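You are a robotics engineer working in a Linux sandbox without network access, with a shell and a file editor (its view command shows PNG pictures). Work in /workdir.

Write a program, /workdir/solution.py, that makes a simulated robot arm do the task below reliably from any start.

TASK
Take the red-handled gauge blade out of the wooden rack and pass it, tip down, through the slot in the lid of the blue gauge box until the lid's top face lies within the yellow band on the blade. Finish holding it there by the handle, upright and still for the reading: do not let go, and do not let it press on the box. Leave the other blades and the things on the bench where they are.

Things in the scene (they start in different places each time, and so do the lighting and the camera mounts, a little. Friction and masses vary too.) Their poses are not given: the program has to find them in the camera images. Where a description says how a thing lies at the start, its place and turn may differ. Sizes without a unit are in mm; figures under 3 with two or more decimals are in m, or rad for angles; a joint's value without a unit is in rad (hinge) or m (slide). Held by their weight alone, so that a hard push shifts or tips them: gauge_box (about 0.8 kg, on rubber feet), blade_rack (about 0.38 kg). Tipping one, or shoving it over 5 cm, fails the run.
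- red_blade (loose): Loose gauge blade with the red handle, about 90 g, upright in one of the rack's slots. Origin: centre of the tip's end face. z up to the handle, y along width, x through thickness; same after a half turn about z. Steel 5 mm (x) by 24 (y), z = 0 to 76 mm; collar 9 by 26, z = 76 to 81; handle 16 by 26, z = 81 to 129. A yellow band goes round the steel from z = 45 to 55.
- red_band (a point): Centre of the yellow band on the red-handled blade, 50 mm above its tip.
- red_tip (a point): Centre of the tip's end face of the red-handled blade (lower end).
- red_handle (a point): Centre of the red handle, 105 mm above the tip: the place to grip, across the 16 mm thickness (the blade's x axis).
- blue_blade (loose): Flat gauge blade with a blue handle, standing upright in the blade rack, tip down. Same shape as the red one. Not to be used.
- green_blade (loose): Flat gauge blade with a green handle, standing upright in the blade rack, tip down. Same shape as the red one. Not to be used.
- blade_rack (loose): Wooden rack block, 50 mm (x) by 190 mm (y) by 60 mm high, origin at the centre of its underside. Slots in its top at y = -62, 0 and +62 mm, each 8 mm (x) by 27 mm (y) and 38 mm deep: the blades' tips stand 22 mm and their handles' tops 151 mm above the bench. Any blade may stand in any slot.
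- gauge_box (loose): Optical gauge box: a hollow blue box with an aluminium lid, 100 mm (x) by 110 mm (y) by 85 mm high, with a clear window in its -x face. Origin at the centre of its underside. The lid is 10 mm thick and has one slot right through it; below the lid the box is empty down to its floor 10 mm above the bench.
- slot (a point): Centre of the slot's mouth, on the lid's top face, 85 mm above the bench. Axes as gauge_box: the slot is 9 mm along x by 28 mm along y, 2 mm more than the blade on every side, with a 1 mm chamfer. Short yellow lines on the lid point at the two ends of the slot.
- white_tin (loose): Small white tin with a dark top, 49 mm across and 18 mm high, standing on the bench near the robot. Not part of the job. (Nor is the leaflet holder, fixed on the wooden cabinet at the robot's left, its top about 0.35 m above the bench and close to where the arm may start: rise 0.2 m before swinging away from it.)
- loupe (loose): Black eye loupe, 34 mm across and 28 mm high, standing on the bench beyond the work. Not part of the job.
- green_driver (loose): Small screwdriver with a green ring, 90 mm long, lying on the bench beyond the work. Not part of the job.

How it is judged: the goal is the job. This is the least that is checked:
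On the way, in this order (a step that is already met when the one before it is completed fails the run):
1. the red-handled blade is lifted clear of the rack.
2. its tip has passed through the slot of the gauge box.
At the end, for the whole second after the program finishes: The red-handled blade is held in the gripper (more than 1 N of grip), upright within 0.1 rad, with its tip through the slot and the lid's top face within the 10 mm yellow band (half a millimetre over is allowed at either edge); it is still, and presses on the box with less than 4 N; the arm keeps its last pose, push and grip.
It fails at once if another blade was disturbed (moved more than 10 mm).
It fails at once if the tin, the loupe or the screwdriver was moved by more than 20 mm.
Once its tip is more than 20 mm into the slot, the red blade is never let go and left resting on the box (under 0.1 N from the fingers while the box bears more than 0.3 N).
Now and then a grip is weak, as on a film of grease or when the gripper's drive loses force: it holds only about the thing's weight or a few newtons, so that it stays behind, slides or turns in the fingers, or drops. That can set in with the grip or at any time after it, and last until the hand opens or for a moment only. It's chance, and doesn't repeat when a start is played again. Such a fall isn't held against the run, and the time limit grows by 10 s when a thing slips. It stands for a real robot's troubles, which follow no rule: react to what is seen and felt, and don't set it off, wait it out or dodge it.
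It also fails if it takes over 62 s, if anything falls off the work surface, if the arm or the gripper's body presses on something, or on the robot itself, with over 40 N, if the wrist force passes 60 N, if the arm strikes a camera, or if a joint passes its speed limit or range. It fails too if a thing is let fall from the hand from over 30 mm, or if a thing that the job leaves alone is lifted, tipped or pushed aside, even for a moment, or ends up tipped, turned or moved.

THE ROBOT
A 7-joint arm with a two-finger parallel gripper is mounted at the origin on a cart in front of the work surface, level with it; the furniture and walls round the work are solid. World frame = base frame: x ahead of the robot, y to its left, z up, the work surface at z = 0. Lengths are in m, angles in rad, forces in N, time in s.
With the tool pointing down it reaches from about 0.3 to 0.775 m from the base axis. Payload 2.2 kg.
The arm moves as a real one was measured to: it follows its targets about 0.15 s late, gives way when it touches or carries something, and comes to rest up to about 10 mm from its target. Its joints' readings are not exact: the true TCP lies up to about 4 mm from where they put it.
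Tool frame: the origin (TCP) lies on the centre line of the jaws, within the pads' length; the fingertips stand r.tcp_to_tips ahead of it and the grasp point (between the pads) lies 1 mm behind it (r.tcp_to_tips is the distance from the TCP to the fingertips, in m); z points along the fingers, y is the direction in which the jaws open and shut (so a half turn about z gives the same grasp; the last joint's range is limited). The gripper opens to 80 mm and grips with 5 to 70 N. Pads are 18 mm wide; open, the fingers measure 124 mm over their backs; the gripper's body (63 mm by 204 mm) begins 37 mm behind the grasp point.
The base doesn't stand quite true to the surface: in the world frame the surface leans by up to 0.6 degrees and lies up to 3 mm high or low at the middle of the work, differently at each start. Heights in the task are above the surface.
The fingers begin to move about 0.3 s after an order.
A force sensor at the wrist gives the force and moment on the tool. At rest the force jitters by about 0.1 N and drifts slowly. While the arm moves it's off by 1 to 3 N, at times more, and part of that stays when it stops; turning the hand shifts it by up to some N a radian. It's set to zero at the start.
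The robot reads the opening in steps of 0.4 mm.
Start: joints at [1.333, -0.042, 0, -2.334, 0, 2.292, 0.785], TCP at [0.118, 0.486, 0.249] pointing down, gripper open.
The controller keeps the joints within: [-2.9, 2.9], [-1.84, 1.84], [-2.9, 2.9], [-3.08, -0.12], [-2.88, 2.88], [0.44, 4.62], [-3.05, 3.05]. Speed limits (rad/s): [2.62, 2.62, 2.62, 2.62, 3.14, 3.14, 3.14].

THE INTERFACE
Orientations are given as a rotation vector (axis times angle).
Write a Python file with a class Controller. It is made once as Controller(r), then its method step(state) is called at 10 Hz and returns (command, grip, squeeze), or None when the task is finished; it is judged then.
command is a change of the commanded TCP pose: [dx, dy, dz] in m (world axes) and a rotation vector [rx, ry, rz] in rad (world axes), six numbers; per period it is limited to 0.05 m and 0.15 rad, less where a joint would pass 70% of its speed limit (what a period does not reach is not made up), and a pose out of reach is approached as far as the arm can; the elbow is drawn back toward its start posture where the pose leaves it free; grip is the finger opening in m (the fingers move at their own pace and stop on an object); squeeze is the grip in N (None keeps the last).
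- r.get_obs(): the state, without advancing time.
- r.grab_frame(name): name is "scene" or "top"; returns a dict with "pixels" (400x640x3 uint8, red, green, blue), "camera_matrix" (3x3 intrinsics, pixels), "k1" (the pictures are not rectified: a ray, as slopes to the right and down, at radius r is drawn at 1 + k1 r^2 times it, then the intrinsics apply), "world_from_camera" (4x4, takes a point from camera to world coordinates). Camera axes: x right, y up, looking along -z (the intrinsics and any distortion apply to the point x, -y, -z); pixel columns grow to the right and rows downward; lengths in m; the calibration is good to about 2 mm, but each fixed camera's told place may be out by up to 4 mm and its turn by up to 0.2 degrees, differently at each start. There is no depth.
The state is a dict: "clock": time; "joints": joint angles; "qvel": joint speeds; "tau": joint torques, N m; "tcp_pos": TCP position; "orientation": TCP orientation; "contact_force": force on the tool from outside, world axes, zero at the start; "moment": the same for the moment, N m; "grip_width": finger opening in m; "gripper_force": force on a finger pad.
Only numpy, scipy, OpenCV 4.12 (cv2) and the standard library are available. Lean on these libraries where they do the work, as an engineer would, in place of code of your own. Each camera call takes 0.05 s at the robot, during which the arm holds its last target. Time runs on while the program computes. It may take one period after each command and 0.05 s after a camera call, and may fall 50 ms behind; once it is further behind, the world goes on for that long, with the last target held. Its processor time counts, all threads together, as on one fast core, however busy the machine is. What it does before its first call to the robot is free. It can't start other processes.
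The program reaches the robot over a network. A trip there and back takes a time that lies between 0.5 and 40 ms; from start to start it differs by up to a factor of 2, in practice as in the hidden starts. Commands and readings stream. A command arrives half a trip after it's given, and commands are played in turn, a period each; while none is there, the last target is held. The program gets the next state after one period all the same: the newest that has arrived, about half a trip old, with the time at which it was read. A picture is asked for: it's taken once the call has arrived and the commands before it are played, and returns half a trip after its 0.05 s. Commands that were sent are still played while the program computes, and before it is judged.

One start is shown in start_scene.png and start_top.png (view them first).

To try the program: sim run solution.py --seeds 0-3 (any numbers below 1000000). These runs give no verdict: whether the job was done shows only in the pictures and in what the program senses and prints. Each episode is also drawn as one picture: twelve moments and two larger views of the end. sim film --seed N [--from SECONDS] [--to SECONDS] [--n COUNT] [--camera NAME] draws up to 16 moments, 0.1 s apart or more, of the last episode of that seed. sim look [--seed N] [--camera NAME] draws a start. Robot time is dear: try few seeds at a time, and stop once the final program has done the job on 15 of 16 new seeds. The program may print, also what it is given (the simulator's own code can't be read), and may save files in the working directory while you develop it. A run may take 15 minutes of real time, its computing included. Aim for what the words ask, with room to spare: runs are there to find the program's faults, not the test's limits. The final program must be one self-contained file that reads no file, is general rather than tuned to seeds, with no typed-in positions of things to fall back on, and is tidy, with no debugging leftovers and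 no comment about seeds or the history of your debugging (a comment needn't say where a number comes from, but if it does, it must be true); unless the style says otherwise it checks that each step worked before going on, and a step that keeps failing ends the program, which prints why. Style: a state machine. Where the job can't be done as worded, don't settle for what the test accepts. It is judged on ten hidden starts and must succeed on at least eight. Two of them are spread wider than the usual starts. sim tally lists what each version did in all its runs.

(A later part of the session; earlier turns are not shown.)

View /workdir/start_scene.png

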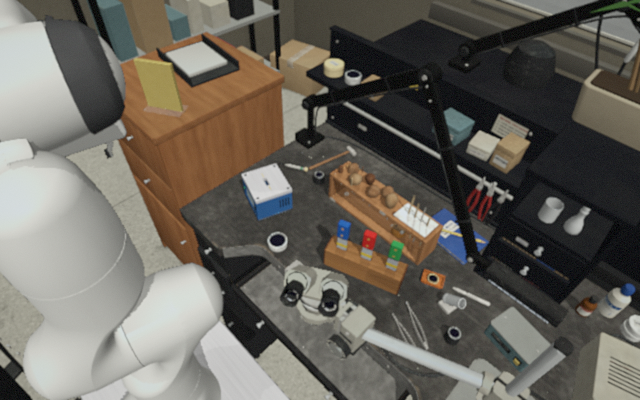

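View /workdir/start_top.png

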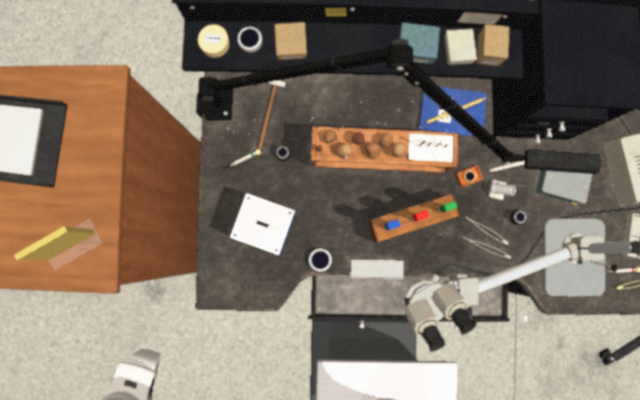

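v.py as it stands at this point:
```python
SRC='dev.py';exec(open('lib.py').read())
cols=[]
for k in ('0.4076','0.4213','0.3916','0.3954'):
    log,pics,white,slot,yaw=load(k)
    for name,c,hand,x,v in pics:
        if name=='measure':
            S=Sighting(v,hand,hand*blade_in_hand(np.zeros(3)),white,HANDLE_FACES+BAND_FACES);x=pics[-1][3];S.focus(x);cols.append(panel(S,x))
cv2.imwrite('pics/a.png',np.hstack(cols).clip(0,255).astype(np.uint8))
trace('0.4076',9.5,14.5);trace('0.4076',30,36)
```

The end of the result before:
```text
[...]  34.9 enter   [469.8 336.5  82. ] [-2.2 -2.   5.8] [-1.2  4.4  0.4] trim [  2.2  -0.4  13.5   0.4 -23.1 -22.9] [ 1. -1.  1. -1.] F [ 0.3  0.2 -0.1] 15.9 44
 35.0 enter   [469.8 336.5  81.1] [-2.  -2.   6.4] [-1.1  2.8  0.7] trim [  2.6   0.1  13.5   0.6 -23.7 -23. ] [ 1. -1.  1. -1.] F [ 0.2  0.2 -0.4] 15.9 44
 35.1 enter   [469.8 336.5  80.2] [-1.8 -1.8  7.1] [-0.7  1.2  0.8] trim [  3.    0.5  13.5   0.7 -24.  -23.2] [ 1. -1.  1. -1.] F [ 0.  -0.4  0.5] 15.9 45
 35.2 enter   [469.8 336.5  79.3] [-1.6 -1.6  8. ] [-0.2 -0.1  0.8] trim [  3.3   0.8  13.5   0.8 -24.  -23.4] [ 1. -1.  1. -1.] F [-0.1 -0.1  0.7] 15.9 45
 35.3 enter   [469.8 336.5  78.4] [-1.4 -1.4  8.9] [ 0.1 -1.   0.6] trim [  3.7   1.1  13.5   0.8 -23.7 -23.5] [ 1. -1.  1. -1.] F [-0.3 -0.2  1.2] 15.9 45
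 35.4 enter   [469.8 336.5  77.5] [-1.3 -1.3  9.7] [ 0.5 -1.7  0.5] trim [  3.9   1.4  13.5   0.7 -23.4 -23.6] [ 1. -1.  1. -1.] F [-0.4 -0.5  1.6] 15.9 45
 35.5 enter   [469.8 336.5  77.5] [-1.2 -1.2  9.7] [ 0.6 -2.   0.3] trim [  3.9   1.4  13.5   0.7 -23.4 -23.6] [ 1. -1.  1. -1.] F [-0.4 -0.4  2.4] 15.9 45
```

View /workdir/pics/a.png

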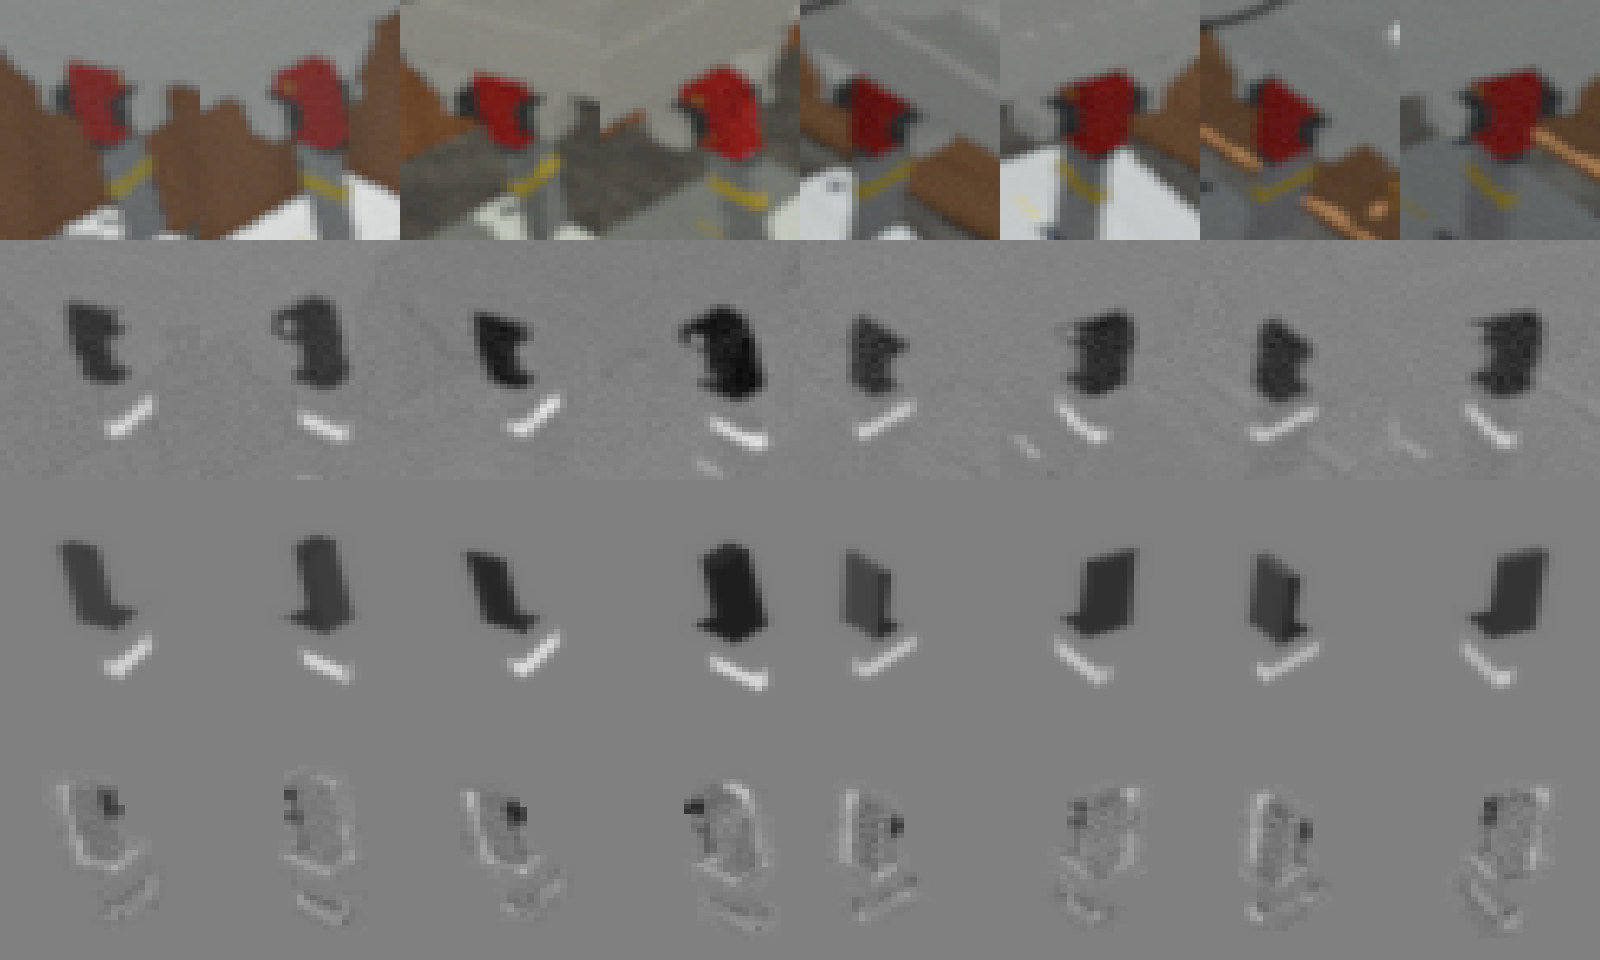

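```bash
cd /workdir; cat > v.py <<'E'
SRC='dev.py';exec(open('lib.py').read())
KS=('0.4076','0.4213','0.3916','0.3954')
for k in KS:
    log=load(k)[0];sent=[];E=[];V=[]
    for i,(name,st,p,r,trim,hd,zero,x) in enumerate(log):
        hand=Pose(st['tcp_pos'],Rot.from_rotvec(st['orientation'])*FLIP);J=jacobian(st['joints'],hand.pos)
        sent.append(Pose(p,Rot.from_rotvec(r)).moved(trim+J@(JOINT_SLACK*hd)))
        if i>60 and st['clock']-log[i-4][1]['clock']<.45:
            E.append(np.linalg.pinv(J)@(.7*hand.to(sent[i-3])+.3*hand.to(sent[i-2])));V.append((st['joints']-log[i-1][1]['joints'])*10)
    E=np.array(E)*1000;V=np.array(V);print(k)
    for j in range(7):
        print('  ',j+1,*[np.percentile(E[m,j],[15,50,85]) if m.any() else None for m in ((V[:,j]>.004)&(V[:,j]<.06),(V[:,j]<-.004)&(V[:,j]>-.06))])
# geometry
runs=[]
for k in KS:
    log,pics,white,slot,yaw=load(k);x=pics[-1][3]
    SS=[Sighting(v,hand,hand*blade_in_hand(np.zeros(3)),white,None) for name,c,hand,_,v in pics if name in('measure','carry')]
    runs.append((SS,x))
def lay(S,x,g):
    hx,hy,lo,hi,bz,by,sig,ph,pl,pt,f0,f1,fw,fb,bw,bh=g/1000
    H=cuboid(hx,hy,lo,hi);B=cuboid(.0026,by,.05-bz,.05+bz)
    faces=[(H[H[:,a]==H[:,a].max()],-1) for a in range(3)]+[(B[B[:,a]>0],1) for a in range(2)]
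    hand=S.hand.shifted(x[:3]/1000);blade=hand*blade_in_hand(x[3:]);facing=np.r_[S.toward_eye[:2],1]
    pad=cuboid(.005,ph,pl,pt)+[.013,0,0]
    fin=np.array([[a,y,z] for a,h,z in((f0,fw,0),(.022,fw,pl),(f1,fb,.038),(.03,fb,.038)) for y in(-h,h)])
    body=np.r_[cuboid(.1,bw,bh,bh),cuboid(.102,.03,.095,.095)]
    free=1
    for o in(pad*facing,fin*facing,body): free=free*(1-S.patch.draw(hand.apply(o)))
    return [s*blur(free*S.patch.draw(blade.apply(f*facing)),sig*100) for f,s in faces]
g0=np.array([7.5,12.5,82,128,4.5,12,5.5,9,-8,10,12,18,9,10,18,38.])
for SS,x in runs:
    for S in SS: S.faces=HANDLE_FACES+BAND_FACES;S.focus(x);S.near=cv2.dilate(S.near.astype(np.uint8),np.ones((3,3)))>0
def mis(p):
    g=p[:16];o=[(g-g0)/2]
    for i,(SS,x0) in enumerate(runs):
        x=p[16+6*i:22+6*i];o.append((x-x0)/4)
        o+=[explain([l[S.near] for l in lay(S,x,g)],S.tint[S.near])[0]/6 for S in SS]
    return np.concatenate(o)
p,c=refine(mis,np.r_[g0,np.concatenate([x for _,x in runs])],30)
print(dict(zip('hx,hy,lo,hi,bz,by,sig,ph,pl,pt,f0,f1,fw,fb,bw,bh'.split(','),p[:16].round(1).tolist())),c);print(p[16:].reshape(-1,6));print(np.array([x for _,x in runs]))
Sighting.layers=lambda S,x,sigma=0:lay(S,x,p[:16])
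cv2.imwrite('pics/a.png',np.hstack([panel(S,p[16+6*i:22+6*i]) for i,(SS,_) in enumerate(runs) for S in SS[1:]]).clip(0,255).astype(np.uint8))
for i,(SS,_) in enumerate(runs):
    x0=p[16+6*i:22+6*i]
    for S in SS: print(i,refine(lambda x:np.r_[S.compare(x)[0]/15,(x-x0)/[3,3,3,5,8,10]],x0)[0]-x0)
E
OMP_NUM_THREADS=1 python3 v.py
```

View /workdir/pics/a.png

```text
0.4076
   1 [-1.   1.3  7.9] [-4.9 -1.8  2. ]
   2 [ 3.5 12.9 18.2] [-23.9 -22.3 -18.8]
   3 [-5.4 -0.1  3.4] [-7.5 -0.5  1.7]
   4 [ 3.1  9.8 14.8] [-28.4 -18.4  -5.9]
   5 [ 6.2  8.5 22.7] [-30.9 -27.5 -18.3]
   6 [27.9 30.5 36. ] [-30.  -23.7 -19.7]
   7 [10.6 18.7 27.2] [-29.6 -26.1  -7.2]
0.4213
   1 [1.5 2.4 3.3] [-5.4 -2.7  1.3]
   2 [ 6.   7.6 14.5] [-24.7 -23.5 -18.7]
   3 [-5.  -1.2  4.2] [-3.  -1.5 -0.8]
   4 [ 3.2 11.2 14.5] [-23.1 -10.3  -3.3]
   5 [20.8 22.  23.1] [-29.8 -28.2 -25.2]
   6 [27.  29.9 35. ] [-29.2 -25.3 -21.2]
   7 [23.4 24.6 27.2] [-29.2 -24.7 -18. ]
0.3916
   1 None [-2.3 -1.1  5.8]
   2 [ 6.5  9.5 16.7] [-25.1 -19.2 -14.1]
   3 [-6.  -1.9 -0.2] [-3.3 -3.2 -2.7]
   4 [ 3.2  7.8 16.1] [-16.1  -6.5  -2.1]
   5 [19.4 20.6 21.5] [-17.9 -13.  -11.9]
   6 [26.8 30.1 36.8] [-33.4 -29.9 -18.5]
   7 [15.9 19.2 24. ] [-29.6 -26.1 -23.9]
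0.3954
   1 None [-2.2 -1.7  7.5]
   2 [ 8.2 12.2 16.3] [-22.5 -15.  -12.8]
   3 [-7.4 -2.1 -1.3] [-4.1 -3.9 -3.3]
   4 [ 0.2  7.6 13.3] [-15.2  -7.7  -2.2]
   5 [17.2 19.4 21.4] [-23.3 -16.7 -13.2]
   6 [22.6 30.3 37. ] [-33.2 -27.5 -14.3]
   7 [12.  16.6 20.3] [-28.9 -28.2 -23. ]
{'hx': 6.6, 'hy': 12.3, 'lo': 81.8, 'hi': 126.3, 'bz': 4.0, 'by': 12.6, 'sig': 7.3, 'ph': 8.0, 'pl': -10.2, 'pt': 5.7, 'f0': 15.9, 'f1': 14.9, 'fw': 7.9, 'fb': 10.1, 'bw': 20.5, 'bh': 39.1} 2611.0681988560755
[[-0.9  1.9  2.7 -3.1 -0.9 -1.5]
 [ 1.5  2.1  0.1 -4.7 -2.  -1.8]
 [-0.2  6.4 -1.6 -1.4 -0.9  1.5]
 [ 3.5  4.3 -2.7  0.9 -3.4  0.1]]
[[ 1.9  5.7 -1.9 -1.8 -0.  -2.1]
 [ 0.9  0.7 -0.1 -3.8  0.3 -2.5]
 [-3.3  4.3  1.5 -0.1  1.7 -3.4]
 [-0.9  1.8  1.9  1.1 -0.3 -2.6]]
0 [-0.6 -1.   0.5 -0.2  0.4  0. ]
0 [-0.5 -0.7  0.4 -0.3 -0.1 -0.5]
0 [-1.1 -0.6  1.1 -0.2  0.5  0.8]
1 [-0.  -0.4  0.1  0.2  0.5 -0.2]
1 [-0.2 -0.4  0.   0.4  0.4  0.1]
1 [ 0.   0.4  0.1 -0.5 -0.1  0.5]
2 [ 0.3  0.3 -0.8 -0.3 -0.1 -0.1]
2 [-0.1  0.   0.  -0.6 -0.1  1.3]
2 [ 0.1 -0.1  0.1  0.6 -0.6  0.4]
3 [ 0.6  0.8 -0.7 -0.4 -0.5  1.2]
3 [ 0.4  0.3 -0.9  0.   0.2  0.1]
3 [ 1.9  0.9 -2.4  0.1 -0.4 -1.2]
```

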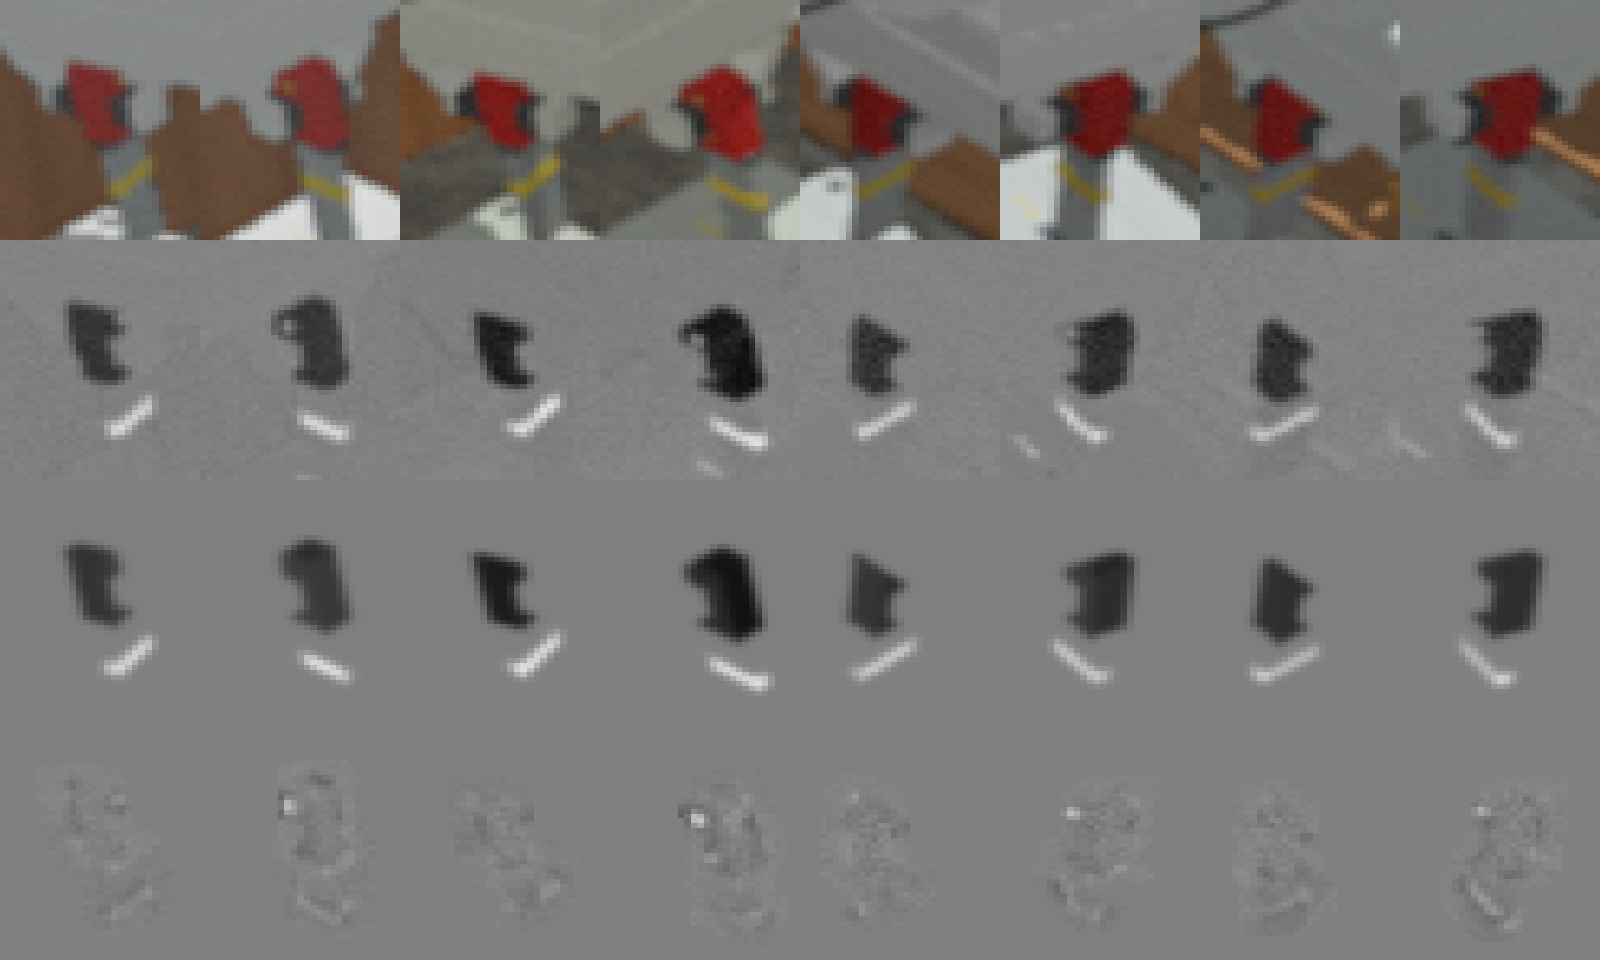

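```bash
cd /workdir; cat > v.py <<'E'
SRC='dev.py';exec(open('lib.py').read())
KS=('0.4076','0.4213','0.3916','0.3954')
E=[];V=[];JJ=[];F=[];run=[]
for k in KS:
    log=load(k)[0];sent=[]
    for i,(name,st,p,r,trim,hd,zero,x) in enumerate(log):
        hand=Pose(st['tcp_pos'],Rot.from_rotvec(st['orientation'])*FLIP);J=jacobian(st['joints'],hand.pos)
        sent.append(Pose(p,Rot.from_rotvec(r)).moved(trim+J@(JOINT_SLACK*hd)))
        if i>60 and st['clock']-log[i-4][1]['clock']<.45 and name not in('grip',) and np.abs(sent[i-5].to(sent[i-1])[:3]).max()<.008 and np.abs(sent[i-5].to(sent[i-1])[3:]).max()<.03:
            E.append(.7*hand.to(sent[i-3])+.3*hand.to(sent[i-2]));V.append((st['joints']-log[i-1][1]['joints'])*10);JJ.append(J);run.append(KS.index(k))
E=np.array(E);V=np.array(V);JJ=np.array(JJ);run=np.array(run);Q=np.einsum('nij,nj->ni',np.linalg.pinv(JJ),E)
Kq=np.array([40,30,50,25,35,25,10.])
np.set_printoptions(precision=2)
for kx,kr,off in((0,0,0),(200,15,0),(400,15,0),(400,15,.1),(400,15,.21),(750,15,0),(750,15,.1),(750,15,.21)):
    e=E.copy();J=JJ.copy();o=np.array([0,0,off]);e[:,:3]+=np.cross(e[:,3:],o);J[:,:3]+=np.cross(J[:,3:],o,axis=1) if 0 else np.cross(J[:,3:].transpose(0,2,1),o).transpose(0,2,1)
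    T=Q*Kq+np.einsum('nji,nj->ni',J,e*np.repeat([kx,kr],3));print(kx,kr,off)
    for j in (1,3,5):
        print('  ',j+1,*[np.percentile(T[m,j],[15,50,85]) if m.any() else None for m in ((V[:,j]>.002)&(V[:,j]<.05),(V[:,j]<-.002)&(V[:,j]>-.05))])
E
OMP_NUM_THREADS=1 python3 v.py
```

```text
0 0 0
   2 [0.2  0.35 0.51] [-0.73 -0.63 -0.48]
   4 [0.16 0.26 0.42] [-0.55 -0.34 -0.11]
   6 [0.68 0.74 0.85] [-0.83 -0.64 -0.36]
200 15 0
   2 [-0.14  0.18  0.42] [-1.48 -1.18 -0.83]
   4 [0.28 0.84 0.95] [-0.33  0.06  0.44]
   6 [1.12 1.21 1.39] [-1.03 -0.92 -0.48]
400 15 0
   2 [-0.16  0.12  0.41] [-1.96 -1.61 -1.24]
   4 [0.58 1.26 1.48] [-0.27  0.24  0.73]
   6 [1.26 1.35 1.57] [-1.03 -1.   -0.57]
400 15 0.1
   2 [0.09 0.36 0.68] [-1.97 -1.79 -1.38]
   4 [0.78 0.96 1.08] [-0.21  0.05  0.24]
   6 [1.02 1.1  1.3 ] [-0.87 -0.79 -0.39]
400 15 0.21
   2 [0.14 0.52 0.85] [-2.27 -2.02 -1.5 ]
   4 [0.41 0.78 0.99] [-0.17 -0.06  0.14]
   6 [0.92 1.01 1.27] [-0.83 -0.7  -0.28]
750 15 0
   2 [-0.2   0.1   0.56] [-2.8  -2.35 -1.74]
   4 [1.09 1.95 2.46] [-0.19  0.51  1.3 ]
   6 [1.48 1.61 1.89] [-1.18 -1.01 -0.77]
750 15 0.1
   2 [0.25 0.46 1.07] [-2.85 -2.67 -1.97]
   4 [1.07 1.57 1.67] [-0.11  0.1   0.39]
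   6 [1.04 1.12 1.37] [-0.75 -0.73 -0.37]
750 15 0.21
   2 [0.37 0.74 1.33] [-3.38 -3.07 -2.36]
   4 [0.35 1.12 1.86] [-0.35  0.    0.41]
   6 [0.87 0.97 1.32] [-0.67 -0.58 -0.14]
```

```bash
cd /workdir; python3 - <<'E'
s=open('v.py').read()
s=s[:s.index('for kx,kr')]+'''
for kx,kr,off in((400,15,.107),):
    e=E.copy();J=JJ.copy();o=np.array([0,0,off]);e[:,:3]+=np.cross(e[:,3:],o);J[:,:3]+=np.cross(J[:,3:].transpose(0,2,1),o).transpose(0,2,1)
    T=Q*Kq+np.einsum('nji,nj->ni',J,e*np.repeat([kx,kr],3))-JJ[:,2]*.88*np.array(H)[:,None]
    for j in range(7):
        print('  ',j+1,*[np.percentile(T[m,j],[5,15,50,85,95]) if m.any() else None for m in ((V[:,j]>.002)&(V[:,j]<.05),(V[:,j]<-.002)&(V[:,j]>-.05))])
'''
s=s.replace('run.append(','H.append(name!="reach");run.append(').replace('E=[];','H=[];E=[];')
exec(s)
E
```

```text
   1 [-0.06 -0.05  0.1   0.19  0.35] [-0.55 -0.42 -0.29  0.16  0.25]
   2 [0.39 0.5  0.72 0.91 1.01] [-1.61 -1.54 -1.39 -1.06 -1.  ]
   3 [-0.46 -0.41 -0.28  0.04  0.2 ] [-0.57 -0.38 -0.05  0.13  0.24]
   4 [0.42 0.48 0.66 0.78 0.86] [-0.6  -0.56 -0.33 -0.14 -0.04]
   5 [0.38 0.4  0.73 0.8  0.93] [-1.15 -1.13 -0.72 -0.49 -0.45]
   6 [0.9  0.94 1.01 1.21 1.25] [-0.95 -0.94 -0.86 -0.46 -0.42]
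   7 [0.24 0.27 0.34 0.4  0.41] [-0.44 -0.44 -0.4  -0.37 -0.35]
```

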